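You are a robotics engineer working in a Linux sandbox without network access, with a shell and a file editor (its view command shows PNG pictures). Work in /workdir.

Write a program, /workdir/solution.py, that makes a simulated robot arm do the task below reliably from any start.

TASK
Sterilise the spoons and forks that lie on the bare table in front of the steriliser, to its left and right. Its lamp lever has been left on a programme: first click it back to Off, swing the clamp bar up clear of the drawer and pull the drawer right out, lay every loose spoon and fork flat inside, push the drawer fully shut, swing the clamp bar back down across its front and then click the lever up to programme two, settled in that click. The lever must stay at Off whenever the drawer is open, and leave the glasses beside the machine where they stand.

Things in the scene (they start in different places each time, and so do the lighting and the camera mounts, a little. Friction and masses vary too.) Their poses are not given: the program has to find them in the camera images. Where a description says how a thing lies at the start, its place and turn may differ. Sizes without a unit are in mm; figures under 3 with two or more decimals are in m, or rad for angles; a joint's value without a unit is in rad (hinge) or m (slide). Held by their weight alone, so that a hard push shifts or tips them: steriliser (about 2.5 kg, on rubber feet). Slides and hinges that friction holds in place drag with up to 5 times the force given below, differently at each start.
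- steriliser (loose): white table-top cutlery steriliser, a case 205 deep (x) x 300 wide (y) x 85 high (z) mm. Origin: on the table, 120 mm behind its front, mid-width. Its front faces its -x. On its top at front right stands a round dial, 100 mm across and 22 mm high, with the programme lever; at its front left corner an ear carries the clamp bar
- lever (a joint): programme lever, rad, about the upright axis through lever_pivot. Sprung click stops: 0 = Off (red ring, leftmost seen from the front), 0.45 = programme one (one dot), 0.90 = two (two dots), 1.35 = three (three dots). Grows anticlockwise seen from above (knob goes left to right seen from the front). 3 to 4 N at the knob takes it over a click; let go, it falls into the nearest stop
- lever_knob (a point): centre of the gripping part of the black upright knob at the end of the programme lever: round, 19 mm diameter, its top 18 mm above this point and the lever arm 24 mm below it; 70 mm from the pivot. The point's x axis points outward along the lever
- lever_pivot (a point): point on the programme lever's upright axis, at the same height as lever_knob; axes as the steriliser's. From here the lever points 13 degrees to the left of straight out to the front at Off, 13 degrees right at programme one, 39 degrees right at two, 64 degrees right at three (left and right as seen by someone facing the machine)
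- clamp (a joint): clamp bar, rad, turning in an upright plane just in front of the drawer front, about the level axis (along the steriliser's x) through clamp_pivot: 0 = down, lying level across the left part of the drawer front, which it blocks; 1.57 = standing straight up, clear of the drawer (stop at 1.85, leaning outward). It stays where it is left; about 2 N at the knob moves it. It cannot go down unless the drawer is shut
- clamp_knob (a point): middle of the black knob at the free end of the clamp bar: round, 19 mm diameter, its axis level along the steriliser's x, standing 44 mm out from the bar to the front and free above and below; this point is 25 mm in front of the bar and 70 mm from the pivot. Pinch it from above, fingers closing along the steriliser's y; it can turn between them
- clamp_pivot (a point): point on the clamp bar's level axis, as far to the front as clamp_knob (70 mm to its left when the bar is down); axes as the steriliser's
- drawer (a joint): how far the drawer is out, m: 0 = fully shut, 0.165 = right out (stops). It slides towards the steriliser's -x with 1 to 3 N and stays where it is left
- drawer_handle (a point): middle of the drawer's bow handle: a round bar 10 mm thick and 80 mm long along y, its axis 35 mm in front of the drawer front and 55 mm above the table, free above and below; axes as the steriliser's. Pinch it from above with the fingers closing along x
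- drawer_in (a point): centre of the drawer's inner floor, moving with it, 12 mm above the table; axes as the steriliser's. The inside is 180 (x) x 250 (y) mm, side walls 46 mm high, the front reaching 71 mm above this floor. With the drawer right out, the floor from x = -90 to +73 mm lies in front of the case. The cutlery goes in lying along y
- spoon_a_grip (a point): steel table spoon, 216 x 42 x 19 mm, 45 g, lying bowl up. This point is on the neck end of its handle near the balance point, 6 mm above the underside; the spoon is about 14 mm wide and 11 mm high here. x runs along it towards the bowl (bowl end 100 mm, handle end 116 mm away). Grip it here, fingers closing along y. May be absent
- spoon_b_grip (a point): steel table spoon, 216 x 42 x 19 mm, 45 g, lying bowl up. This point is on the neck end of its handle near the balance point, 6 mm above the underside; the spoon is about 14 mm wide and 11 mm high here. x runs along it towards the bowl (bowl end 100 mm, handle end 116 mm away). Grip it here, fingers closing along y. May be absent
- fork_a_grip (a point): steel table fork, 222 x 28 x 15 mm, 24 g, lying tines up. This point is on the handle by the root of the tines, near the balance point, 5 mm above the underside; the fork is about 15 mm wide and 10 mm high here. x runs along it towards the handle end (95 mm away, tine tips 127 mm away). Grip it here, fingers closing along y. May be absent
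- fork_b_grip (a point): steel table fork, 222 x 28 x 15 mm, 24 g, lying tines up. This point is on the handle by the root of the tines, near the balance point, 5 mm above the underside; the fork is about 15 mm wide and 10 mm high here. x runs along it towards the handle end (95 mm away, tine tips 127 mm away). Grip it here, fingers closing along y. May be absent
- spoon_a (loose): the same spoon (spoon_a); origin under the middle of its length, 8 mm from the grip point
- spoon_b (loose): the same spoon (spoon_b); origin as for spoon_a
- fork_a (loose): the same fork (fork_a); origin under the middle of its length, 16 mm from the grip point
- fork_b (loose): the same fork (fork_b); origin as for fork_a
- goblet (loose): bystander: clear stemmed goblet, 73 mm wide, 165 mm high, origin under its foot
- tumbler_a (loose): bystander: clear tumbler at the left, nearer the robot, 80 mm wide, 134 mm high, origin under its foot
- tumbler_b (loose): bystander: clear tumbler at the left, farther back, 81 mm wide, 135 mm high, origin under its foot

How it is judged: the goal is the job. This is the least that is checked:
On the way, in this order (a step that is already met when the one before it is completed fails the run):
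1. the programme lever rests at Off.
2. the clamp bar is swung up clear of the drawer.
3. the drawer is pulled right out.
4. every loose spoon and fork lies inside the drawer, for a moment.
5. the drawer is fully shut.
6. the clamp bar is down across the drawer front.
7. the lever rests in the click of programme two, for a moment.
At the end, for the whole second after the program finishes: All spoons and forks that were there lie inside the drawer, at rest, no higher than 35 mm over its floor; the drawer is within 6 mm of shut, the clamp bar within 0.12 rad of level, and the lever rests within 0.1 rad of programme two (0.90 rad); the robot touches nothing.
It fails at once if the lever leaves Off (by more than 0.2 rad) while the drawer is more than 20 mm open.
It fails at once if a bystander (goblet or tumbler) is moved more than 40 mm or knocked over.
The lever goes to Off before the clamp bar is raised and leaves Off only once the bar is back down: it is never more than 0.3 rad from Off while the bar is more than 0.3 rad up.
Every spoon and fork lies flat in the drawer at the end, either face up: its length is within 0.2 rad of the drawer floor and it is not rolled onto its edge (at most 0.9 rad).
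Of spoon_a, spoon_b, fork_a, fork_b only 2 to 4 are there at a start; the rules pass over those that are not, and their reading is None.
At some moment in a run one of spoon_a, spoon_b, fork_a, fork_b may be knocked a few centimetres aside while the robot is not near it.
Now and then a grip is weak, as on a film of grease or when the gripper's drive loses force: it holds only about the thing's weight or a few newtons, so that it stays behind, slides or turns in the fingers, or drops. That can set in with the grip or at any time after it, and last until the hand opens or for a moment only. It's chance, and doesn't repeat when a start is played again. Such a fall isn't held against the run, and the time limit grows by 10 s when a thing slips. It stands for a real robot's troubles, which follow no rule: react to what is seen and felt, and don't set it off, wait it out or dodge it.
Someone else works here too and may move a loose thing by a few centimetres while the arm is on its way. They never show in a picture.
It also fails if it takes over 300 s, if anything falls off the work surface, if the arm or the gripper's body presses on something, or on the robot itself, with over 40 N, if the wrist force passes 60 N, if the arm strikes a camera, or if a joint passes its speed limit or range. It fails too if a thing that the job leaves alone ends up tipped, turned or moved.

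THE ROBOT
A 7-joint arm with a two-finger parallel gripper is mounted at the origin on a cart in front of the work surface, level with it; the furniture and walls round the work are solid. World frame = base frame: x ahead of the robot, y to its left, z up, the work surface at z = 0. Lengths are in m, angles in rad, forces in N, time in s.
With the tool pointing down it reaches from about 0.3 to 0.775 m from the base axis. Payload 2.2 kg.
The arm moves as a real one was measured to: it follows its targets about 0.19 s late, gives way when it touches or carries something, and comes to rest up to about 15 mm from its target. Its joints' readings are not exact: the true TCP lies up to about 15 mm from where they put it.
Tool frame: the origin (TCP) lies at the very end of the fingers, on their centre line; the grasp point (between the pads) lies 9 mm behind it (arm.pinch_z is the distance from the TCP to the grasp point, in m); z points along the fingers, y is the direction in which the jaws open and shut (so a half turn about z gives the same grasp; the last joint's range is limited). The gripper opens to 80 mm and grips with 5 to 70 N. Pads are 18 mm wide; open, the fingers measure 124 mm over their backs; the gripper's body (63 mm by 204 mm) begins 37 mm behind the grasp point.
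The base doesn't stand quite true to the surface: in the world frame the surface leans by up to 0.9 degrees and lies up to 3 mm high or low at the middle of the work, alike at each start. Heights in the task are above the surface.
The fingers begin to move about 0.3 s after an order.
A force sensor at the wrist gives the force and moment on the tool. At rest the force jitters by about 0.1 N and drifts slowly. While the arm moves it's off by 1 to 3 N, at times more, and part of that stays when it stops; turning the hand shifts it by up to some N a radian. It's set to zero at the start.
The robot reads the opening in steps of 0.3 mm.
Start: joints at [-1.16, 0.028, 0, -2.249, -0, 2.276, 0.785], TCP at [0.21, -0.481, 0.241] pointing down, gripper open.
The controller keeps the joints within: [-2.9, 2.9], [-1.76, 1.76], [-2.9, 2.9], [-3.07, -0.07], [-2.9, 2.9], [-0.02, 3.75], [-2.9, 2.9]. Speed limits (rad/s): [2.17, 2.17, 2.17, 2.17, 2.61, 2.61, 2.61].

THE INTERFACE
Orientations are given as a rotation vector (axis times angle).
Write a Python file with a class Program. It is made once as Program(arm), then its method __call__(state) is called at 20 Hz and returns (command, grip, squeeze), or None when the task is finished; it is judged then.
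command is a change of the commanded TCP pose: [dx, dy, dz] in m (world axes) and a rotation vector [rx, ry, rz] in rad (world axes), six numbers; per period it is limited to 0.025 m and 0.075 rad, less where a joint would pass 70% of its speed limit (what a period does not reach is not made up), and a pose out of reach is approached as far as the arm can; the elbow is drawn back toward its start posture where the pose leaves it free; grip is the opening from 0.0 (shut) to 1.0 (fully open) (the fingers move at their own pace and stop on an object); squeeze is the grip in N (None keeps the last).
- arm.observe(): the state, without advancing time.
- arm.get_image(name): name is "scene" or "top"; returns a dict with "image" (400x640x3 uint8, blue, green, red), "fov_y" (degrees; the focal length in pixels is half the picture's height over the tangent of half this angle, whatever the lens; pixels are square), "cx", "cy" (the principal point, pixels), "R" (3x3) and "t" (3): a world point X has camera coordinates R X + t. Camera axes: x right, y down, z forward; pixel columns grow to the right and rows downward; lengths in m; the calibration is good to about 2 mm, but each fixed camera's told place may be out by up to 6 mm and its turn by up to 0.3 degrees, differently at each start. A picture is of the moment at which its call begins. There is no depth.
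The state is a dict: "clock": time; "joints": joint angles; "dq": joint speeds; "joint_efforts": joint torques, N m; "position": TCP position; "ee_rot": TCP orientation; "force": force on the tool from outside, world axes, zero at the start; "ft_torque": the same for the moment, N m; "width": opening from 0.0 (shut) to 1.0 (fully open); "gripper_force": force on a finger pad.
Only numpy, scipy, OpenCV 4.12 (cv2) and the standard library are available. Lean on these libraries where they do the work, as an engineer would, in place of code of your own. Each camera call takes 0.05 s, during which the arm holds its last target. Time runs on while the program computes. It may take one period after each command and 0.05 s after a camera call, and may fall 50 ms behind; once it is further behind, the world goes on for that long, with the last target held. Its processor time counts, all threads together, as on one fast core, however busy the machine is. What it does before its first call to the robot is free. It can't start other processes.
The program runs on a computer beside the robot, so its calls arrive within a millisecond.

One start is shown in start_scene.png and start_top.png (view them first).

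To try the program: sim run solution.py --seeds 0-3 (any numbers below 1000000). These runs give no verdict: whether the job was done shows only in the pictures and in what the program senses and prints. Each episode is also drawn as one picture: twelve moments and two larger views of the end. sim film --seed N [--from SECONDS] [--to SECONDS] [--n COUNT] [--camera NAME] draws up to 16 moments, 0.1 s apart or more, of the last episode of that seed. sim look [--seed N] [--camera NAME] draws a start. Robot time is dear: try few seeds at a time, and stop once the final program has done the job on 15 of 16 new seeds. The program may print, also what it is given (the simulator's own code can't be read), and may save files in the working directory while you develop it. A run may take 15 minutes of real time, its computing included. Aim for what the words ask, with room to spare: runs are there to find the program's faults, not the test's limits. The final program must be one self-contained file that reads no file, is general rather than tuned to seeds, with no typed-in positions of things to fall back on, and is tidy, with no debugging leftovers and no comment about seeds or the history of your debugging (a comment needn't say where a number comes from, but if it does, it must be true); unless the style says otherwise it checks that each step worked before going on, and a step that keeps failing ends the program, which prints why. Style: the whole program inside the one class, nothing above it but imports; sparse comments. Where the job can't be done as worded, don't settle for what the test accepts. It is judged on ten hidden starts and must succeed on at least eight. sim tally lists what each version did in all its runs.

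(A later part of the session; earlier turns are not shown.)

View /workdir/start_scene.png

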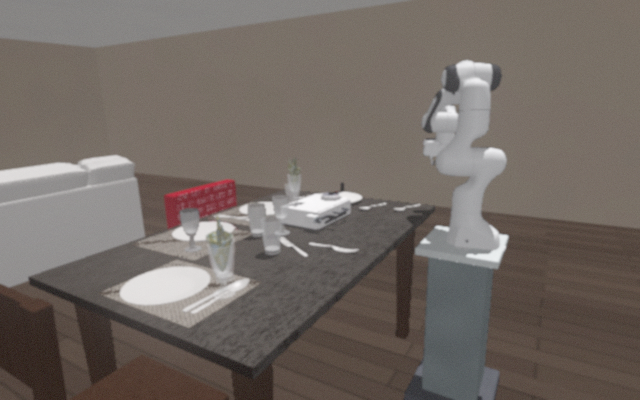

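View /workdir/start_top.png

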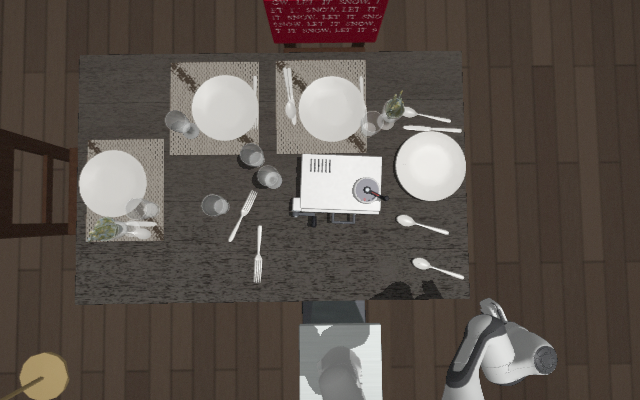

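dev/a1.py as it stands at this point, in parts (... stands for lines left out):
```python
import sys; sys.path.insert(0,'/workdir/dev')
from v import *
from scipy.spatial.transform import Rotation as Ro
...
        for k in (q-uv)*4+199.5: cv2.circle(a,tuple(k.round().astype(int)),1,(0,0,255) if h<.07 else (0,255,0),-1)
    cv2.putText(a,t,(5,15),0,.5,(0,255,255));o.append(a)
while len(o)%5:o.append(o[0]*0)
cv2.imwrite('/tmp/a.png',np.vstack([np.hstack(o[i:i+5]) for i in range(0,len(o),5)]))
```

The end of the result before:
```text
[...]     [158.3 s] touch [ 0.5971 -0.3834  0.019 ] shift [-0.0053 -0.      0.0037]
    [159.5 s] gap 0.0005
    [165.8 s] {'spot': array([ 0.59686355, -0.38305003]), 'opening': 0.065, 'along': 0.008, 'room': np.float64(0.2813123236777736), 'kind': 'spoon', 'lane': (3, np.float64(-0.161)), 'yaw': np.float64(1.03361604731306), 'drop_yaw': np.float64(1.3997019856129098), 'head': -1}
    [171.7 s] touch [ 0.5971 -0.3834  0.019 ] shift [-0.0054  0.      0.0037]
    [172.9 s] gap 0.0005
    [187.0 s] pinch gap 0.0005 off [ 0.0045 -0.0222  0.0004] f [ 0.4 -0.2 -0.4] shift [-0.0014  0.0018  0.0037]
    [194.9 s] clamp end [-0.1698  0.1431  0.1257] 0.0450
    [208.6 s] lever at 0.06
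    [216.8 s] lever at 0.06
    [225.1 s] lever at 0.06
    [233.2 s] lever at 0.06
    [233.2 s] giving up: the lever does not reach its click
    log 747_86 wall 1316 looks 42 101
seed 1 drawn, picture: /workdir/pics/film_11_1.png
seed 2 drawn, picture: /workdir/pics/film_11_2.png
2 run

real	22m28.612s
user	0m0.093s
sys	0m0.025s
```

```bash
cd /workdir; cat > dev/sheet.py <<'E'
import sys; sys.path[:0]=['/workdir/dev','/workdir']
from v import *
log,pics=pickle.load(open('/workdir/data/run_%s.pkl'%sys.argv[1],'rb'))
t0,t1=(float(sys.argv[2]),float(sys.argv[3])) if len(sys.argv)>3 else (0,999)
res=float(sys.argv[4]) if len(sys.argv)>4 else .0026
o=[]
for t,st,c,case,*r in pics:
    if t0<=t<=t1:
        a=ortho(c,.03,res,(.18,.85),(-.58,.66)) if res>.0015 else ortho(c,.03,res,(case[0]-.38,case[0]+.0201),(case[1]-.25,case[1]+.2501))[:int(.39/res),:int(.49/res)]
        cv2.putText(a,'%.1f'%t,(3,15),0,.5,(0,255,255));o.append(a)
n=max(1,1950//o[0].shape[1])
while len(o)%n:o.append(o[0]*0)
cv2.imwrite(sys.argv[5] if len(sys.argv)>5 else '/tmp/a.png',np.vstack([np.hstack(o[i:i+n]) for i in range(0,len(o),n)]))
E
ls data; python3 dev/sheet.py 674_-1 0 99 .0026 /tmp/a.png; python3 dev/sheet.py 747_86 25 106 .0026 /tmp/b.png; uptime
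```

View /tmp/a.png

View /tmp/b.png

View /workdir/pics/film_11_2.png

```text
cap_00_974.pkl
cap_01_971.pkl
cap_02_973.pkl
cap_03_975.pkl
cap_04_1010.pkl
cap_05_1007.pkl
cap_06_1004.pkl
cap_07_1013.pkl
ex1_639.pkl
run_674_-1.pkl
run_747_86.pkl
 08:02:32 up 47 min,  0 users,  load average: 0.92, 1.06, 1.03
```

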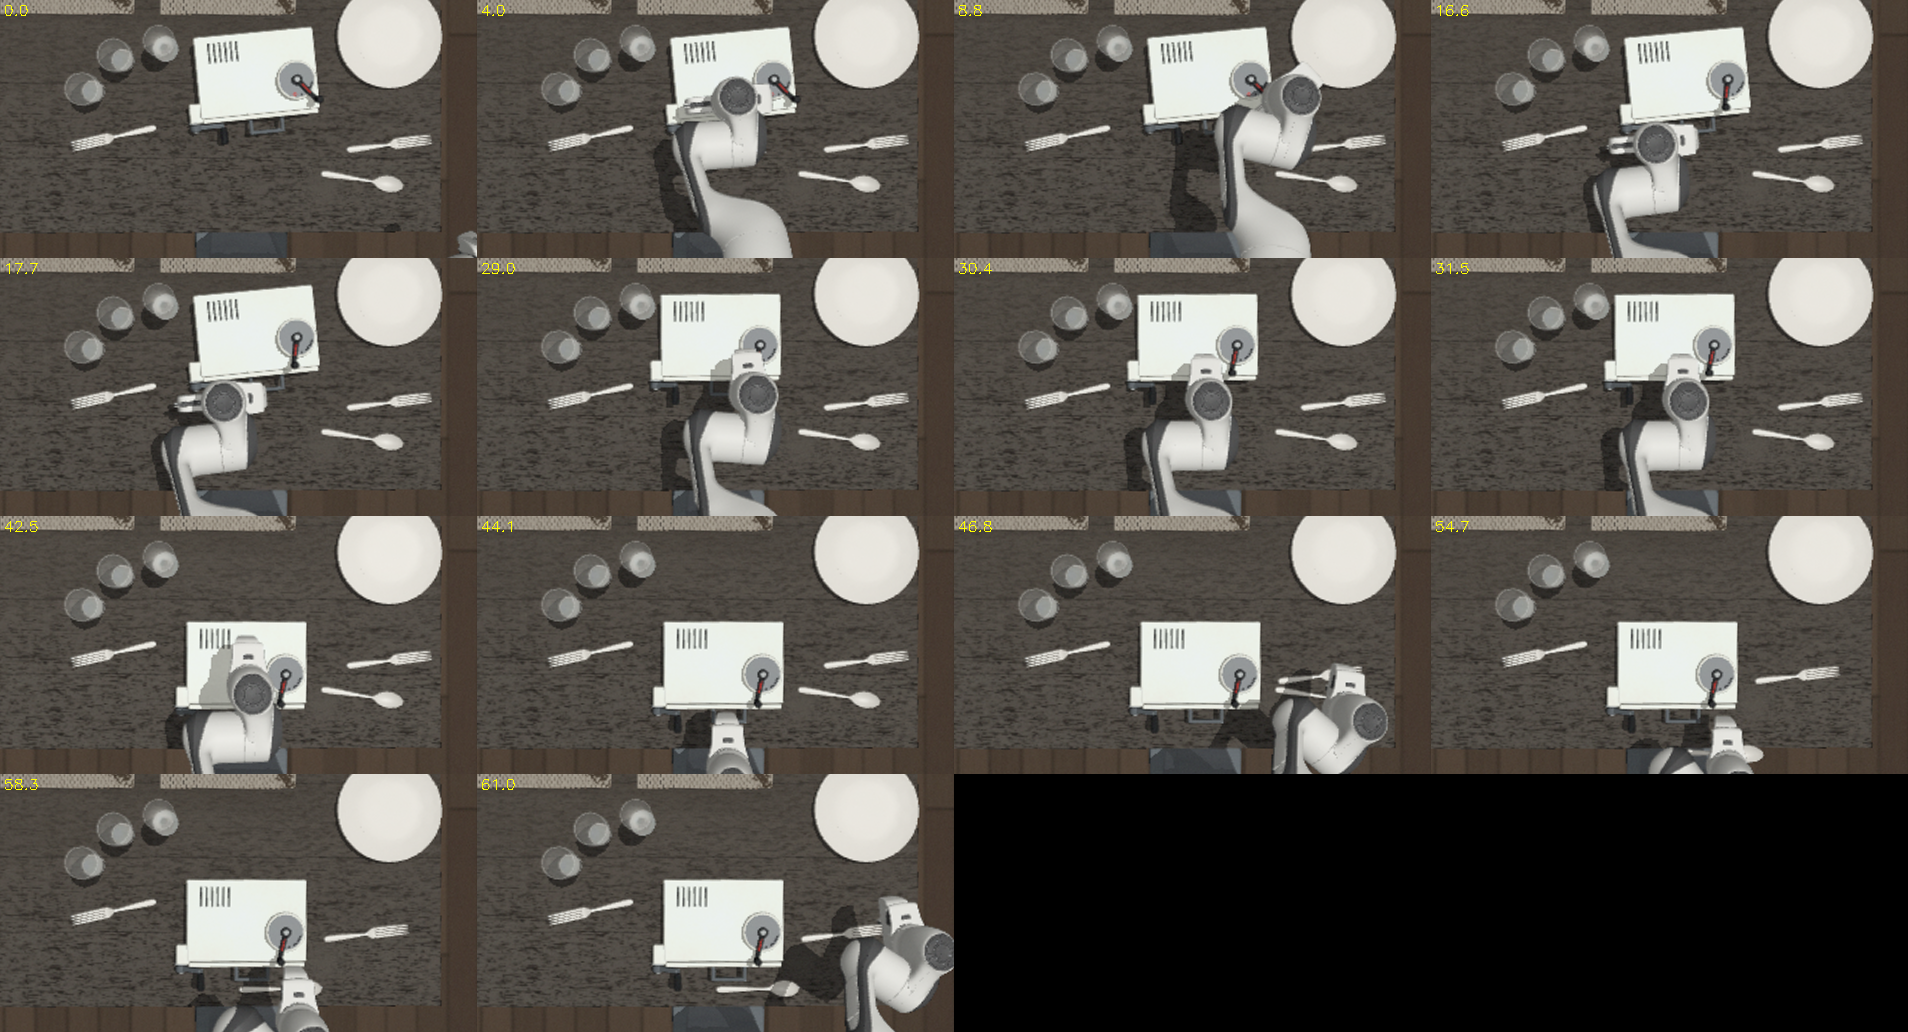

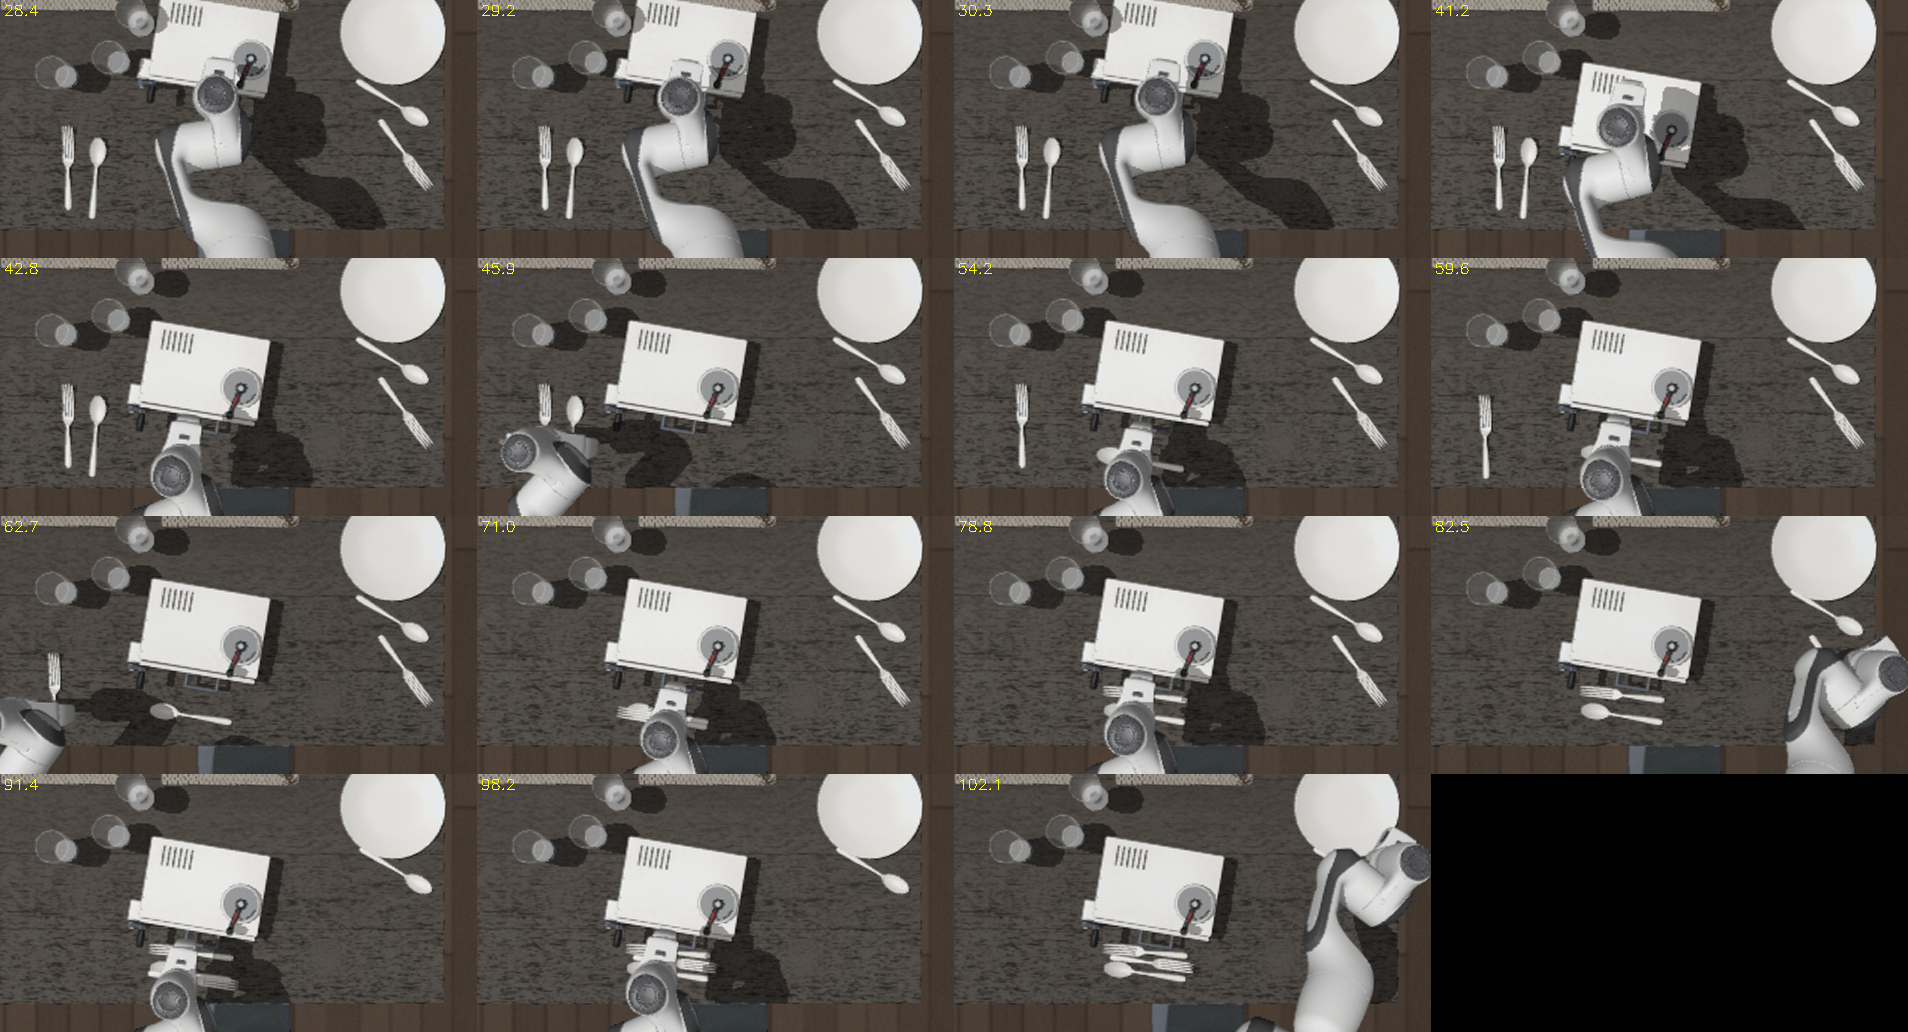

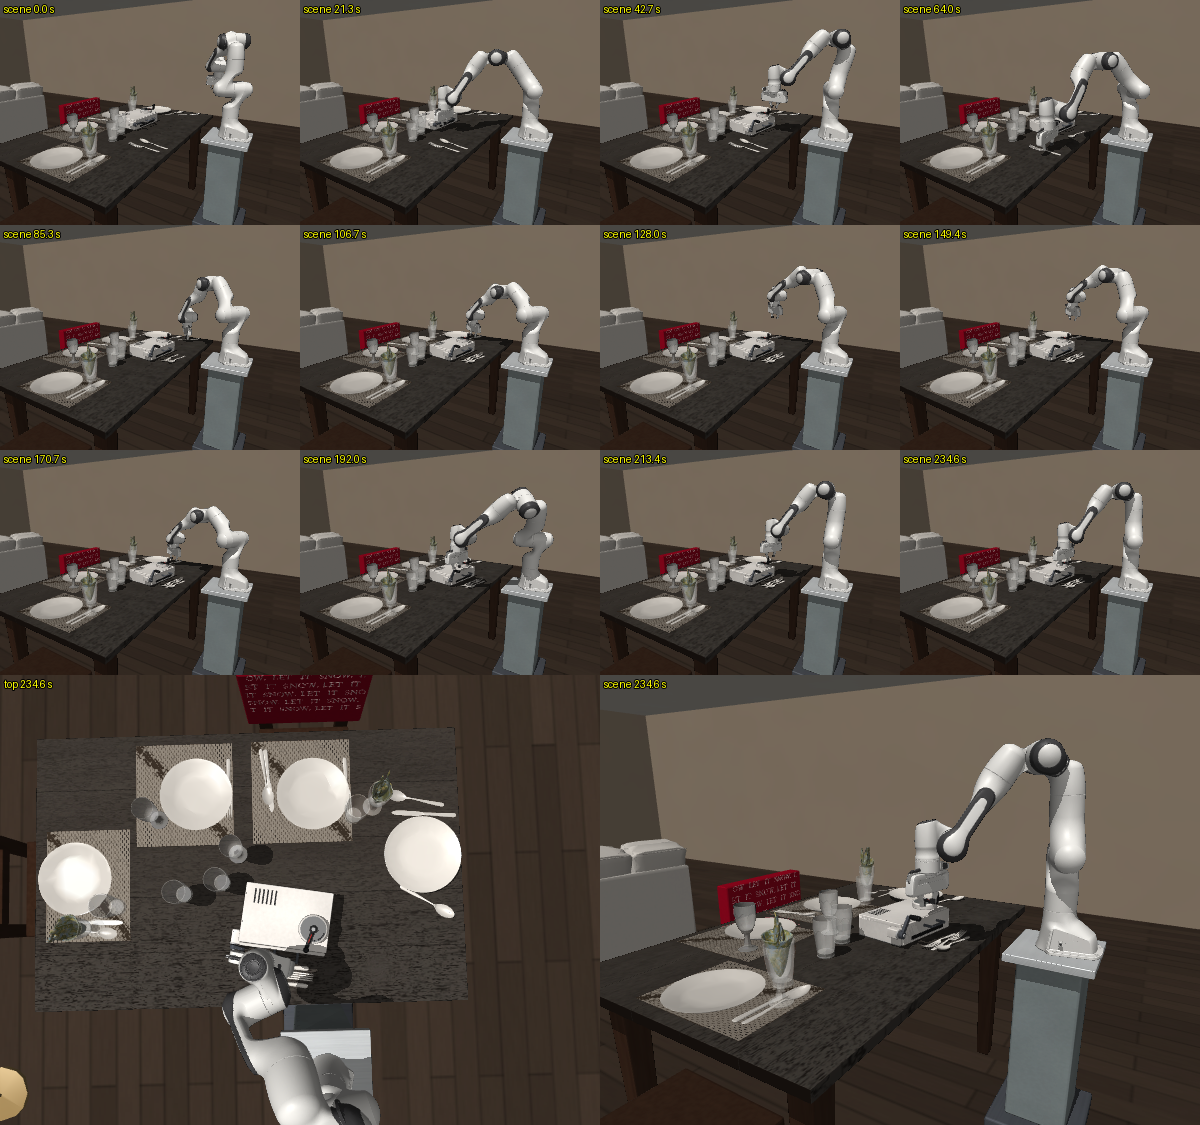

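```bash
cd /workdir; cat > dev/tr.py <<'E'
import sys,pickle,numpy as np; sys.path[:0]=['/workdir']
from solution import Program as P
np.set_printoptions(precision=1,suppress=True,linewidth=200,formatter={'float':lambda x:'%6.1f'%x})
log,pics=pickle.load(open('/workdir/data/run_%s.pkl'%sys.argv[1],'rb'))
t0,t1=float(sys.argv[2]),float(sys.argv[3]);n=int(sys.argv[4]) if len(sys.argv)>4 else 2
for l in [l for l in log if t0<=l['clock']<=t1][::n]:
    c=l['case'];print('%.2f'%l['clock'],P.relative(c,l['position']-l['shift'])*1000,P.relative(c,l['target']-l['shift'])*1000,'F',P.relative((0,0,c[2]),l['force']),'M',P.relative((0,0,c[2]),l['ft_torque'])*10,'w %.1f %.0f'%(l['width']*80,l['gripper_force']))
E
python3 dev/tr.py 674_-1 19.5 26; echo; python3 dev/tr.py 747_86 19.8 25.5; echo;python3 dev/tr.py 674_-1 11 14.5 ; echo; python3 dev/tr.py 674_-1 33 37 4; python3 dev/sheet.py 747_86 17 55 .0008 /tmp/b.png
```

View /tmp/b.png

```text
19.51 [-172.6   95.0   78.4] [-168.0   95.8   72.2] F [   0.7    0.9    0.1] M [  -0.0   -0.4    0.0] w 45.0 0
19.61 [-172.3   95.0   78.5] [-167.6   95.8   67.7] F [   0.5    0.9    0.3] M [  -0.0   -0.4    0.2] w 45.0 0
19.71 [-172.1   94.9   77.4] [-167.4   95.9   63.2] F [   0.2    0.7    0.5] M [   0.0   -0.3    0.2] w 45.0 0
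19.81 [-172.1   94.9   74.2] [-167.1   95.9   58.7] F [   0.7    0.4    0.2] M [  -0.1   -0.3    0.2] w 45.0 0
19.91 [-172.2   94.9   69.8] [-166.8   95.9   54.2] F [   0.6    1.0    0.0] M [   0.0   -0.3    0.1] w 45.0 0
20.01 [-172.2   94.9   64.9] [-166.5   95.9   49.7] F [   0.5    1.1   -0.1] M [   0.0   -0.3    0.2] w 45.0 0
20.11 [-172.0   94.9   60.1] [-166.3   96.0   45.2] F [   0.4    1.2   -0.2] M [  -0.1   -0.3    0.2] w 45.0 0
20.21 [-171.7   94.9   55.4] [-166.1   96.0   41.7] F [   0.4    1.3    0.2] M [  -0.0   -0.3    0.2] w 45.0 0
20.31 [-171.3   94.9   51.0] [-166.0   96.0   41.7] F [   0.5    1.0   -0.4] M [  -0.0   -0.3    0.2] w 45.0 0
20.41 [-171.1   94.9   47.0] [-165.9   96.0   41.3] F [   0.5    1.2   -0.4] M [  -0.0   -0.3    0.2] w 45.0 0
20.51 [-170.8   95.0   44.7] [-166.0   96.0   40.7] F [   0.8    1.0   -0.2] M [  -0.0   -0.4    0.2] w 45.0 0
20.61 [-170.3   95.0   43.9] [-166.0   96.0   40.7] F [   0.5    0.8   -0.0] M [  -0.1   -0.4    0.1] w 45.0 0
20.71 [-170.0   95.0   43.8] [-166.0   96.0   40.7] F [   0.7    0.8    0.1] M [  -0.0   -0.4    0.1] w 45.0 0
20.81 [-169.8   95.0   43.8] [-166.0   96.0   40.7] F [   0.5    0.6    0.4] M [  -0.1   -0.3    0.2] w 45.0 0
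20.91 [-169.7   95.0   43.9] [-166.0   96.0   40.7] F [   0.4    0.6    0.2] M [  -0.0   -0.4    0.1] w 42.7 0
21.01 [-169.7   95.0   43.9] [-166.0   96.0   40.7] F [   0.4    0.8    0.1] M [  -0.0   -0.4    0.1] w 34.2 0
21.11 [-169.6   93.2   43.8] [-166.0   96.0   40.7] F [   0.3   -3.6   -0.1] M [ -10.0    0.4    0.6] w 24.4 2
21.21 [-169.5   90.0   43.7] [-166.0   96.0   40.7] F [  -2.2   -2.4    1.4] M [  -7.5    5.7    1.6] w 18.1 25
21.31 [-169.5   90.0   43.7] [-169.5   90.0   43.7] F [  -1.8   -1.8    1.6] M [  -5.3    5.1    1.5] w 18.1 25
21.41 [-169.5   90.0   43.7] [-169.5   90.0   44.1] F [  -1.6   -0.8    1.2] M [  -3.6    4.9    1.4] w 18.1 25
21.51 [-169.5   89.9   43.7] [-169.5   90.1   45.4] F [  -1.5    0.3    1.4] M [  -1.1    4.4    1.5] w 18.1 25
21.61 [-169.5   89.9   43.7] [-169.5   90.1   47.3] F [  -1.6    0.4    1.7] M [  -1.1    4.4    1.4] w 18.1 25
21.71 [-169.5   89.9   43.7] [-169.5   90.3   50.0] F [  -1.5    0.4    1.5] M [  -1.1    4.3    1.4] w 18.1 25
21.81 [-169.5   89.9   43.8] [-169.5   90.7   53.2] F [  -1.4    0.1    0.6] M [  -1.1    4.4    1.4] w 18.1 25
21.91 [-169.4   89.9   43.9] [-169.5   91.3   57.0] F [  -1.6    0.2   -1.3] M [  -1.4    4.5    1.3] w 18.1 25
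22.01 [-169.4   89.9   44.0] [-169.5   92.3   61.2] F [  -1.2    0.4   -3.3] M [  -1.4    4.0    1.3] w 18.1 25
22.11 [-169.4   89.9   44.1] [-169.5   93.6   65.8] F [  -0.9    0.6   -5.6] M [  -1.3    3.0    1.3] w 18.1 25
22.21 [-169.3   90.0   44.5] [-169.5   95.4   70.6] F [  -1.0   -0.2   -6.9] M [  -3.7    3.3    1.4] w 18.1 25
22.31 [-169.3   90.0   45.6] [-169.5   97.7   75.6] F [   0.1   -1.1   -9.7] M [  -7.2    1.2    1.1] w 18.1 25
22.41 [-169.2   90.3   47.3] [-169.5  100.5   80.6] F [  -0.2   -1.4   -9.4] M [  -8.2    1.4    1.1] w 18.1 25
22.51 [-168.8   91.3   50.7] [-169.5  103.9   85.5] F [  -0.1   -2.1   -8.6] M [  -8.8    1.1    0.8] w 18.1 25
22.61 [-168.2   92.9   55.6] [-169.5  107.7   90.3] F [   0.1   -1.7   -8.5] M [  -8.4    0.9    0.2] w 18.1 25
22.71 [-167.5   95.2   61.4] [-169.5  112.1   94.7] F [  -0.0   -2.6   -8.6] M [  -9.8    1.1   -0.3] w 18.1 25
22.81 [-166.8   98.3   67.4] [-169.5  116.8   98.8] F [   0.2   -2.4   -7.6] M [  -9.6    1.0   -0.4] w 18.1 25
22.91 [-166.2  101.8   73.0] [-169.5  121.8  102.4] F [   0.7   -2.6   -7.6] M [ -10.4    0.0   -0.7] w 18.1 25
23.01 [-165.6  105.7   78.0] [-169.5  127.1  105.5] F [   0.9   -3.3   -6.9] M [ -11.7   -0.5   -1.1] w 18.1 25
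23.11 [-165.1  109.7   82.5] [-169.5  132.4  108.1] F [   0.9   -3.5   -7.3] M [ -12.5   -1.2   -1.3] w 18.1 25
23.21 [-164.7  113.8   86.8] [-169.5  137.8  110.1] F [   1.7   -4.3   -5.7] M [ -13.0   -1.3   -1.3] w 18.1 25
23.31 [-164.4  118.0   90.7] [-169.5  143.1  111.6] F [   1.7   -4.8   -5.8] M [ -13.9   -2.5   -1.7] w 18.4 25
23.41 [-164.1  122.3   93.8] [-169.5  148.1  112.7] F [   2.0   -4.8   -5.6] M [ -14.3   -3.4   -2.0] w 18.4 25
23.51 [-164.0  126.8   96.1] [-169.5  152.8  113.4] F [   2.8   -5.1   -6.0] M [ -15.3   -4.7   -2.2] w 18.4 25
23.61 [-164.0  131.2   97.6] [-169.5  157.2  113.7] F [   2.6   -5.2   -5.5] M [ -15.3   -4.8   -2.5] w 18.4 25
23.71 [-164.2  135.6   98.6] [-169.5  161.0  113.7] F [   3.2   -5.2   -6.0] M [ -15.5   -5.6   -2.9] w 18.4 25
23.81 [-164.6  139.8   99.1] [-169.5  164.2  113.6] F [   2.9   -5.6   -5.9] M [ -15.6   -5.4   -3.3] w 18.4 25
23.91 [-165.1  143.6   99.2] [-169.5  166.9  113.4] F [   2.6   -5.0   -5.9] M [ -15.4   -5.2   -3.7] w 18.4 25
24.01 [-165.5  147.0   99.2] [-169.5  168.8  113.2] F [   2.6   -4.7   -5.8] M [ -15.4   -5.1   -4.0] w 18.4 25
24.11 [-165.9  149.7   99.3] [-169.5  170.0  113.0] F [   2.4   -5.1   -6.1] M [ -15.5   -5.0   -4.2] w 18.4 25
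24.21 [-166.2  151.7   99.3] [-169.5  170.4  112.9] F [   2.4   -5.1   -5.7] M [ -15.5   -5.0   -4.3] w 18.4 25
24.31 [-166.4  153.1   99.4] [-169.5  170.4  112.9] F [   2.5   -5.1   -5.8] M [ -15.5   -5.1   -4.4] w 18.4 25
24.41 [-166.5  153.7   99.4] [-169.5  170.4  112.9] F [   2.5   -5.0   -6.1] M [ -15.6   -5.1   -4.4] w 18.4 25
24.51 [-166.5  153.9   99.4] [-169.5  170.4  112.9] F [   2.6   -5.0   -5.9] M [ -15.6   -5.0   -4.3] w 18.4 25
24.61 [-166.5  153.9   99.4] [-169.5  170.4  112.9] F [   2.6   -5.2   -5.7] M [ -15.8   -5.1   -4.4] w 18.4 25
24.71 [-166.5  153.9   99.4] [-166.5  153.9   99.4] F [   2.3   -5.2   -6.1] M [ -15.8   -5.0   -4.4] w 18.4 25
24.81 [-166.5  153.4   99.1] [-166.5  153.9   99.4] F [   1.8    1.4   -0.4] M [  -1.8   -3.0   -4.1] w 18.4 25
24.91 [-166.5  153.4   99.1] [-166.5  153.9   99.4] F [   1.2    1.3   -1.0] M [  -1.6   -2.3   -4.2] w 18.4 25
25.01 [-166.5  153.4   99.1] [-166.5  153.9   99.4] F [   1.5    1.2   -0.8] M [  -1.7   -2.3   -4.3] w 18.4 25
25.11 [-166.5  153.4   99.1] [-166.5  153.9   99.4] F [   1.3    1.3   -0.8] M [  -1.8   -2.2   -4.2] w 18.4 25
25.21 [-166.5  153.5   99.1] [-166.5  153.9   99.4] F [   0.3    1.2    0.2] M [   0.2    0.1    0.2] w 20.6 0
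25.31 [-166.5  153.5   99.1] [-166.5  153.9   99.4] F [   0.8    0.9    0.3] M [   0.1   -0.2    0.2] w 29.2 0
25.41 [-166.5  153.5   99.1] [-166.5  153.9   99.4] F [   0.5    0.9   -0.2] M [  -0.1   -0.0    0.1] w 39.0 0
25.51 [-166.5  153.5   99.1] [-166.5  153.9   99.4] F [   0.8    1.4    0.1] M [   0.2   -0.0    0.2] w 44.3 0
25.61 [-166.5  153.5   99.1] [-166.5  153.9   99.4] F [   0.5    1.3    0.2] M [   0.1   -0.1    0.2] w 45.0 0
25.71 [-166.5  153.5   99.1] [-166.5  153.9  102.7] F [   0.8    1.1    0.0] M [  -0.0   -0.1    0.2] w 45.0 0
25.81 [-166.5  153.5   99.1] [-166.5  153.9  123.2] F [   0.4    1.2    0.2] M [   0.1   -0.1    0.1] w 45.0 0
25.91 [-165.7  153.7  100.1] [-166.5  153.9  148.0] F [   0.5    1.2   -1.1] M [   0.1   -0.1    0.2] w 45.0 0

19.81 [-172.1   94.4   55.3] [-166.1   99.2   42.0] F [  -0.0    0.4   -0.1] M [   0.2   -0.5   -0.1] w 45.0 0
19.91 [-171.6   94.6   50.9] [-165.9   99.3   42.0] F [  -0.2    0.2   -0.5] M [   0.1   -0.6    0.0] w 45.0 0
20.01 [-171.2   94.8   47.0] [-165.9   99.4   41.5] F [  -0.1   -0.1   -0.4] M [   0.2   -0.5   -0.1] w 45.0 0
20.11 [-170.8   95.0   44.9] [-165.9   99.4   40.9] F [  -0.2    0.2   -0.5] M [   0.2   -0.5   -0.1] w 45.0 0
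20.21 [-170.3   95.2   44.2] [-165.9   99.4   40.9] F [  -0.2    0.2   -0.2] M [   0.2   -0.5   -0.1] w 45.0 0
20.31 [-170.0   95.3   44.2] [-165.9   99.4   40.9] F [  -0.1    0.1   -0.0] M [   0.2   -0.5   -0.0] w 45.0 0
20.41 [-169.8   95.4   44.4] [-165.9   99.4   40.9] F [   0.0    0.1   -0.2] M [   0.2   -0.5   -0.1] w 45.0 0
20.51 [-169.7   95.5   44.4] [-165.9   99.4   40.9] F [  -0.2    0.2   -0.3] M [   0.1   -0.4   -0.0] w 42.7 0
20.61 [-169.7   95.4   44.4] [-165.9   99.4   40.9] F [   0.0    0.2   -0.1] M [   0.3   -0.5   -0.0] w 34.2 0
20.71 [-169.2   93.9   44.3] [-165.9   99.4   40.9] F [  -3.9   -5.2    2.6] M [ -12.7    8.9    0.4] w 24.4 3
20.81 [-168.5   91.1   43.8] [-165.9   99.4   40.9] F [  -5.0   -5.2    3.6] M [ -12.2    9.3    0.9] w 18.1 25
20.91 [-168.5   91.2   43.8] [-168.5   91.2   43.8] F [  -3.7   -3.8    3.2] M [  -8.2    7.3    0.7] w 18.1 25
21.01 [-168.5   91.1   43.8] [-168.5   91.2   44.2] F [  -3.6   -2.6    3.3] M [  -6.0    7.5    0.7] w 18.1 25
21.11 [-168.5   91.0   43.8] [-168.5   91.2   45.5] F [  -3.5   -0.9    3.3] M [  -2.4    7.0    0.7] w 18.1 25
21.21 [-168.5   91.0   43.8] [-168.5   91.3   47.4] F [  -3.5   -1.0    2.9] M [  -2.4    6.9    0.7] w 18.1 25
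21.31 [-168.5   91.0   43.9] [-168.5   91.4   50.1] F [  -3.4   -0.9    1.9] M [  -2.3    6.6    0.6] w 18.1 25
21.41 [-168.5   91.0   43.9] [-168.5   91.8   53.3] F [  -3.0   -0.9    0.5] M [  -2.1    6.0    0.6] w 18.1 25
21.51 [-168.4   91.0   44.0] [-168.5   92.4   57.1] F [  -2.9   -0.6   -1.1] M [  -1.9    5.5    0.6] w 18.1 25
21.61 [-168.4   91.0   44.2] [-168.5   93.4   61.3] F [  -2.6   -0.4   -3.1] M [  -1.6    4.7    0.5] w 18.1 25
21.71 [-168.4   91.0   44.5] [-168.5   94.7   65.9] F [  -2.6   -0.5   -4.1] M [  -2.4    5.3    0.5] w 18.1 25
21.81 [-168.3   91.1   45.2] [-168.5   96.5   70.7] F [  -2.4   -1.1   -6.3] M [  -4.8    4.6    0.5] w 18.1 25
21.91 [-168.3   91.2   46.0] [-168.5   98.8   75.7] F [  -1.6   -1.8   -8.3] M [  -7.0    3.2    0.4] w 18.1 25
22.01 [-168.3   91.4   47.8] [-168.5  101.7   80.7] F [  -1.5   -2.7   -6.8] M [  -7.5    3.7    0.9] w 18.1 25
22.11 [-168.1   92.1   51.7] [-168.5  105.0   85.6] F [  -1.1   -2.8   -7.4] M [  -9.2    2.6    0.7] w 18.1 25
22.21 [-167.8   93.3   57.1] [-168.5  108.9   90.3] F [  -0.7   -3.1   -6.7] M [ -10.2    1.8    0.3] w 18.1 25
22.31 [-167.6   94.9   63.3] [-168.5  113.2   94.8] F [  -0.4   -3.6   -6.3] M [ -10.7    1.0    0.0] w 18.1 25
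22.41 [-167.5   96.8   69.7] [-168.5  117.9   98.8] F [  -0.1   -5.1   -5.1] M [ -11.8    0.3   -0.2] w 18.1 25
22.51 [-167.4   99.3   75.6] [-168.5  122.9  102.5] F [   0.0   -4.8   -5.4] M [ -12.7   -0.3   -0.5] w 18.1 25
22.61 [-167.1  102.6   80.9] [-168.5  128.2  105.6] F [   0.3   -5.7   -4.8] M [ -13.6   -0.7   -0.8] w 18.1 25
22.71 [-166.6  106.6   85.7] [-168.5  133.6  108.1] F [   0.2   -5.5   -3.4] M [ -14.2   -0.6   -0.9] w 18.1 25
22.81 [-166.1  111.2   90.2] [-168.5  138.9  110.2] F [   0.5   -5.9   -3.3] M [ -14.9   -0.9   -1.3] w 18.1 25
22.91 [-165.5  115.9   94.2] [-168.5  144.2  111.7] F [   0.4   -6.4   -3.0] M [ -15.4   -1.5   -1.4] w 18.4 25
23.01 [-165.0  120.7   97.4] [-168.5  149.2  112.8] F [   0.7   -6.4   -3.0] M [ -16.4   -2.8   -1.9] w 18.4 25
23.11 [-164.6  125.4  100.3] [-168.5  154.0  113.4] F [   1.3   -7.0   -2.8] M [ -16.8   -3.8   -2.2] w 18.4 25
23.21 [-164.3  129.9  103.1] [-168.5  158.3  113.8] F [   1.7   -6.6   -2.0] M [ -16.9   -3.6   -2.2] w 18.4 25
23.31 [-164.0  134.0  105.7] [-168.5  162.1  113.8] F [   1.5   -7.0   -1.0] M [ -17.5   -3.9   -2.2] w 18.4 25
23.41 [-163.7  137.8  108.1] [-168.5  165.4  113.7] F [   1.9   -7.1   -0.9] M [ -18.4   -4.4   -2.5] w 18.4 25
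23.51 [-163.5  141.1  110.2] [-168.5  168.0  113.5] F [   1.6   -7.8    0.1] M [ -19.2   -4.5   -2.5] w 18.4 25
23.61 [-163.4  143.9  112.1] [-168.5  169.9  113.3] F [   1.9   -7.6    0.9] M [ -19.2   -4.0   -2.4] w 18.4 25
23.71 [-163.2  146.1  113.6] [-168.5  171.2  113.1] F [   1.6   -8.1    1.2] M [ -20.4   -4.3   -2.3] w 18.4 25
23.81 [-163.1  147.8  114.8] [-168.5  171.6  113.0] F [   1.2   -8.7    1.9] M [ -21.2   -4.1   -2.5] w 18.4 25
23.91 [-163.0  148.8  115.6] [-168.5  171.6  113.0] F [   1.0   -8.3    2.7] M [ -20.1   -2.7   -2.7] w 18.4 25
24.01 [-163.0  149.2  115.9] [-168.5  171.6  113.0] F [   1.5   -8.1    1.8] M [ -21.0   -3.7   -2.4] w 18.4 25
24.11 [-163.0  149.2  115.9] [-168.5  171.6  113.0] F [   1.5   -7.9    2.2] M [ -20.9   -3.5   -2.4] w 18.4 25
24.21 [-163.0  149.2  115.9] [-168.5  171.6  113.0] F [   1.3   -8.1    2.1] M [ -20.8   -3.5   -2.5] w 18.4 25
24.31 [-163.0  149.2  115.9] [-163.0  149.2  115.9] F [   1.4   -8.2    1.9] M [ -20.8   -3.5   -2.5] w 18.4 25
24.41 [-162.5  148.3  115.8] [-163.0  149.2  115.9] F [  -2.3   -1.0    0.5] M [  -3.5    5.2   -2.0] w 18.4 25
24.51 [-162.6  148.2  115.8] [-163.0  149.2  115.9] F [  -2.0   -0.7    0.0] M [  -3.3    4.4   -2.1] w 18.4 25
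24.61 [-162.6  148.2  115.8] [-163.0  149.2  115.9] F [  -2.1   -0.7    0.1] M [  -3.3    4.4   -2.0] w 18.4 25
24.71 [-162.6  148.2  115.8] [-163.0  149.2  115.9] F [  -2.3   -0.7    0.3] M [  -3.3    4.4   -2.0] w 18.4 25
24.81 [-162.6  148.2  115.8] [-163.0  149.2  115.9] F [  -0.1    0.5    0.2] M [   0.7    0.1   -0.1] w 20.4 0
24.91 [-162.5  148.1  115.8] [-163.0  149.2  115.9] F [  -0.0    0.3    0.5] M [   0.2   -0.1   -0.0] w 28.9 0
25.01 [-162.5  148.1  115.8] [-163.0  149.2  115.9] F [   0.1    0.2    0.5] M [   0.2   -0.1    0.0] w 38.7 0
25.11 [-162.5  148.1  115.8] [-163.0  149.2  115.9] F [   0.2    0.1   -0.2] M [   0.1   -0.1   -0.0] w 44.3 0
25.21 [-162.5  148.1  115.8] [-163.0  149.2  115.9] F [   0.0   -0.1    0.1] M [   0.0   -0.1   -0.0] w 45.0 0
25.31 [-162.5  148.1  115.8] [-163.0  149.2  119.1] F [   0.2    0.1   -0.2] M [   0.2   -0.1    0.1] w 45.0 0
25.41 [-162.5  148.1  115.8] [-163.0  149.2  137.9] F [  -0.1    0.1    0.1] M [   0.2   -0.1   -0.0] w 45.0 0

11.01 [ -98.8 -138.6  127.9] [ -96.1 -138.4  125.7] F [   0.3    1.5   -0.1] M [  -0.0   -0.2    0.2] w 50.0 0
11.11 [ -98.7 -138.6  127.9] [ -96.1 -138.4  125.7] F [   0.5    1.7    0.2] M [   0.0   -0.0    0.2] w 50.0 0
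11.21 [ -98.7 -138.5  127.9] [ -96.1 -138.4  125.7] F [   0.4    1.5    0.2] M [  -0.1   -0.1    0.2] w 43.7 0
11.31 [ -98.7 -138.6  127.9] [ -96.1 -138.4  125.7] F [   1.4   -0.7   -0.8] M [  -6.3   -2.0    0.3] w 34.4 2
11.41 [ -97.4 -140.9  127.7] [ -96.1 -138.4  125.7] F [   3.7   -1.3   -1.2] M [  -6.0   -6.8    0.5] w 24.6 2
11.51 [ -96.7 -142.1  127.7] [ -96.1 -138.4  125.7] F [   1.8   -0.6   -0.0] M [  -4.1   -2.6    0.6] w 18.4 20
11.61 [ -96.7 -142.1  127.7] [ -96.1 -138.4  125.7] F [   1.5   -0.4   -0.0] M [  -3.8   -2.5    0.5] w 18.4 20
11.71 [ -96.7 -142.1  127.7] [ -96.8 -141.9  127.7] F [   1.8   -0.2   -0.1] M [  -3.4   -2.7    0.4] w 18.4 20
11.81 [ -96.7 -142.2  127.7] [ -98.0 -140.4  127.7] F [   2.4    1.0   -1.4] M [  -0.9   -4.4    0.4] w 18.4 20
11.91 [ -96.7 -142.2  127.7] [-100.0 -137.5  127.7] F [   2.6    0.9   -1.2] M [  -1.3   -4.6    0.7] w 18.4 20
12.01 [ -96.7 -142.1  127.7] [-102.5 -133.4  127.7] F [   1.7    0.6   -0.4] M [  -1.0   -2.5    1.9] w 18.4 20
12.11 [ -96.8 -141.8  127.5] [-105.1 -128.3  127.7] F [  -2.2    0.8    3.4] M [  -1.0    5.4    3.8] w 18.4 20
12.21 [ -98.1 -140.3  127.6] [-107.6 -122.2  127.7] F [  -2.0    1.2    3.9] M [  -0.7    5.0    3.7] w 18.4 20
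12.31 [-100.5 -136.1  127.6] [-109.5 -115.5  127.7] F [  -2.6    1.3    3.6] M [   0.1    6.5    3.3] w 18.4 20
12.41 [-103.5 -129.9  127.7] [-110.9 -108.6  127.7] F [  -2.7    0.9    3.6] M [  -1.0    5.0    1.3] w 18.4 20
12.51 [-105.9 -122.8  127.8] [-111.5 -101.6  127.7] F [  -2.6    1.3    3.8] M [  -1.4    4.8   -0.2] w 18.4 20
12.61 [-107.2 -116.9  127.9] [-111.4  -95.1  127.7] F [  -0.6   -1.5    1.2] M [  -6.4    1.4    1.9] w 18.4 20
12.71 [-108.0 -111.3  127.9] [-110.9  -89.3  127.7] F [  -1.7   -0.5    3.1] M [  -1.5    3.4    2.3] w 18.4 20
12.81 [-108.4 -103.9  128.0] [-110.0  -84.6  127.7] F [  -1.2   -0.1    2.1] M [  -2.4    3.1    0.3] w 18.4 20
12.91 [-108.0  -97.2  128.1] [-109.2  -81.2  127.7] F [  -0.3   -0.4    2.1] M [  -2.1    2.4   -1.0] w 18.1 20
13.01 [-107.1  -91.7  128.1] [-108.7  -79.4  127.7] F [  -0.8   -1.0    2.6] M [  -1.9    1.6   -2.0] w 18.1 20
13.11 [-106.4  -88.5  128.2] [-108.7  -79.2  127.7] F [  -1.0   -1.7    2.2] M [  -5.7    2.3   -0.3] w 18.4 20
13.21 [-106.2  -87.8  128.2] [-108.7  -79.2  127.7] F [  -0.9   -1.0    2.7] M [  -2.3    1.8    1.7] w 18.1 20
13.31 [-106.0  -87.2  128.2] [-108.7  -79.2  127.7] F [  -0.4   -0.6    2.3] M [  -1.6    1.5    2.0] w 18.1 20
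13.41 [-106.0  -87.0  128.2] [-108.7  -79.2  127.7] F [  -0.6   -0.6    2.1] M [  -1.0    1.2    2.3] w 18.1 20
13.51 [-106.0  -87.0  128.2] [-106.0  -87.0  128.2] F [  -0.5   -0.1    2.5] M [  -0.5    1.0    2.5] w 18.1 20
13.61 [-106.0  -87.0  128.2] [-106.0  -87.0  128.2] F [   0.0    0.6    2.2] M [   1.0    0.6    2.3] w 18.1 20
13.71 [-106.0  -87.0  128.2] [-106.0  -87.0  128.2] F [   0.1    1.3    2.2] M [   2.7    0.1    2.2] w 18.1 20
13.81 [-106.0  -87.0  128.2] [-106.0  -87.0  128.2] F [   0.1    1.5    2.0] M [   3.1    0.1    2.2] w 18.1 20
13.91 [-106.0  -87.1  128.2] [-106.0  -87.0  128.2] F [   0.2    1.4    2.2] M [   3.3    0.0    2.3] w 18.1 20
14.01 [-106.0  -87.1  128.2] [-106.0  -87.0  128.2] F [   0.1    1.5    2.2] M [   3.0    0.2    2.3] w 18.1 20
14.11 [-106.1  -88.3  128.3] [-106.0  -87.0  128.2] F [   0.6    0.5    0.3] M [  -0.1   -0.4    0.1] w 24.4 0
14.21 [-106.3  -89.0  128.3] [-106.0  -87.0  128.2] F [   0.5    0.8   -0.0] M [  -0.0   -0.1    0.2] w 33.9 0
14.31 [-106.3  -88.9  128.2] [-106.0  -87.0  128.2] F [   0.7    0.9    0.2] M [   0.1   -0.3    0.1] w 42.7 0
14.41 [-106.2  -88.5  128.2] [-106.0  -87.0  128.2] F [   0.5    1.0    0.1] M [   0.1   -0.4    0.2] w 44.8 0

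33.01 [-169.7  -14.9   83.0] [-164.9  -16.1   81.7] F [  -0.8    1.8    0.3] M [  -0.2    0.0    0.1] w 27.9 0
33.21 [-168.5  -14.9   83.8] [-163.9  -16.1   77.1] F [  -0.7    1.6    0.3] M [  -0.2    0.0    0.1] w 27.9 0
33.41 [-167.9  -14.9   82.6] [-163.4  -16.2   68.1] F [  -0.8    1.5    0.4] M [  -0.2   -0.0    0.3] w 27.9 0
33.61 [-168.0  -15.0   74.8] [-163.0  -16.2   59.1] F [  -1.0    1.7    0.3] M [  -0.3   -0.0    0.2] w 27.9 0
33.81 [-167.9  -15.0   65.0] [-162.5  -16.2   50.1] F [  -0.5    1.8   -0.2] M [  -0.1    0.0    0.1] w 27.9 0
34.01 [-167.3  -15.0   55.9] [-162.3  -16.2   46.6] F [  -0.5    1.2   -0.1] M [  -0.3   -0.0    0.2] w 27.9 0
34.21 [-166.8  -15.0   49.7] [-162.3  -16.2   45.6] F [  -0.8    1.5    0.0] M [  -0.2   -0.0    0.1] w 27.9 0
34.41 [-166.2  -15.0   48.8] [-162.3  -16.2   45.6] F [  -1.8    1.6    1.1] M [  -0.2    1.4    0.3] w 27.9 1
34.61 [-166.1  -15.0   48.8] [-162.3  -16.2   45.6] F [  -0.8    1.4    0.4] M [  -0.2    0.0    0.2] w 25.9 0
34.81 [-163.0  -15.0   48.9] [-162.3  -16.2   45.6] F [  -3.9    2.1    7.3] M [   1.0    8.7    0.2] w 9.1 40
35.01 [-163.0  -15.0   48.9] [-164.4  -15.0   48.9] F [  -3.3    1.6    5.1] M [   0.1    6.5    0.3] w 8.8 40
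35.21 [-163.0  -15.0   48.9] [-172.0  -15.0   48.9] F [  -2.9    1.7    3.9] M [   0.2    5.3    0.4] w 8.8 40
35.41 [-163.1  -15.0   48.9] [-185.9  -15.0   48.9] F [   2.9    2.2    1.5] M [   1.0   -6.0    0.1] w 8.8 40
35.61 [-165.8  -14.9   48.8] [-201.9  -15.0   48.9] F [   8.5    2.7   -2.1] M [   2.7  -17.9   -0.0] w 9.1 40
35.81 [-172.9  -14.9   48.6] [-217.9  -15.0   48.9] F [   9.6    2.2    0.4] M [   0.8  -18.8    0.2] w 9.1 40
36.01 [-187.4  -14.9   48.5] [-233.9  -15.0   48.9] F [   8.2    1.9    0.0] M [   0.7  -17.9   -0.1] w 9.1 40
36.21 [-204.2  -15.0   48.4] [-249.9  -15.0   48.9] F [   8.6    1.8   -0.4] M [   0.7  -17.6   -0.1] w 9.1 40
36.41 [-220.7  -15.1   48.2] [-265.9  -15.0   48.9] F [   8.8    1.4    0.1] M [   0.8  -17.4   -0.2] w 9.1 40
36.61 [-236.9  -15.1   48.1] [-281.9  -15.0   48.9] F [   7.8    1.9    0.1] M [   0.8  -17.4   -0.2] w 9.1 40
36.81 [-253.0  -15.2   48.0] [-297.9  -15.0   48.9] F [   8.0    1.7   -0.5] M [   0.8  -17.3   -0.3] w 9.1 40
```

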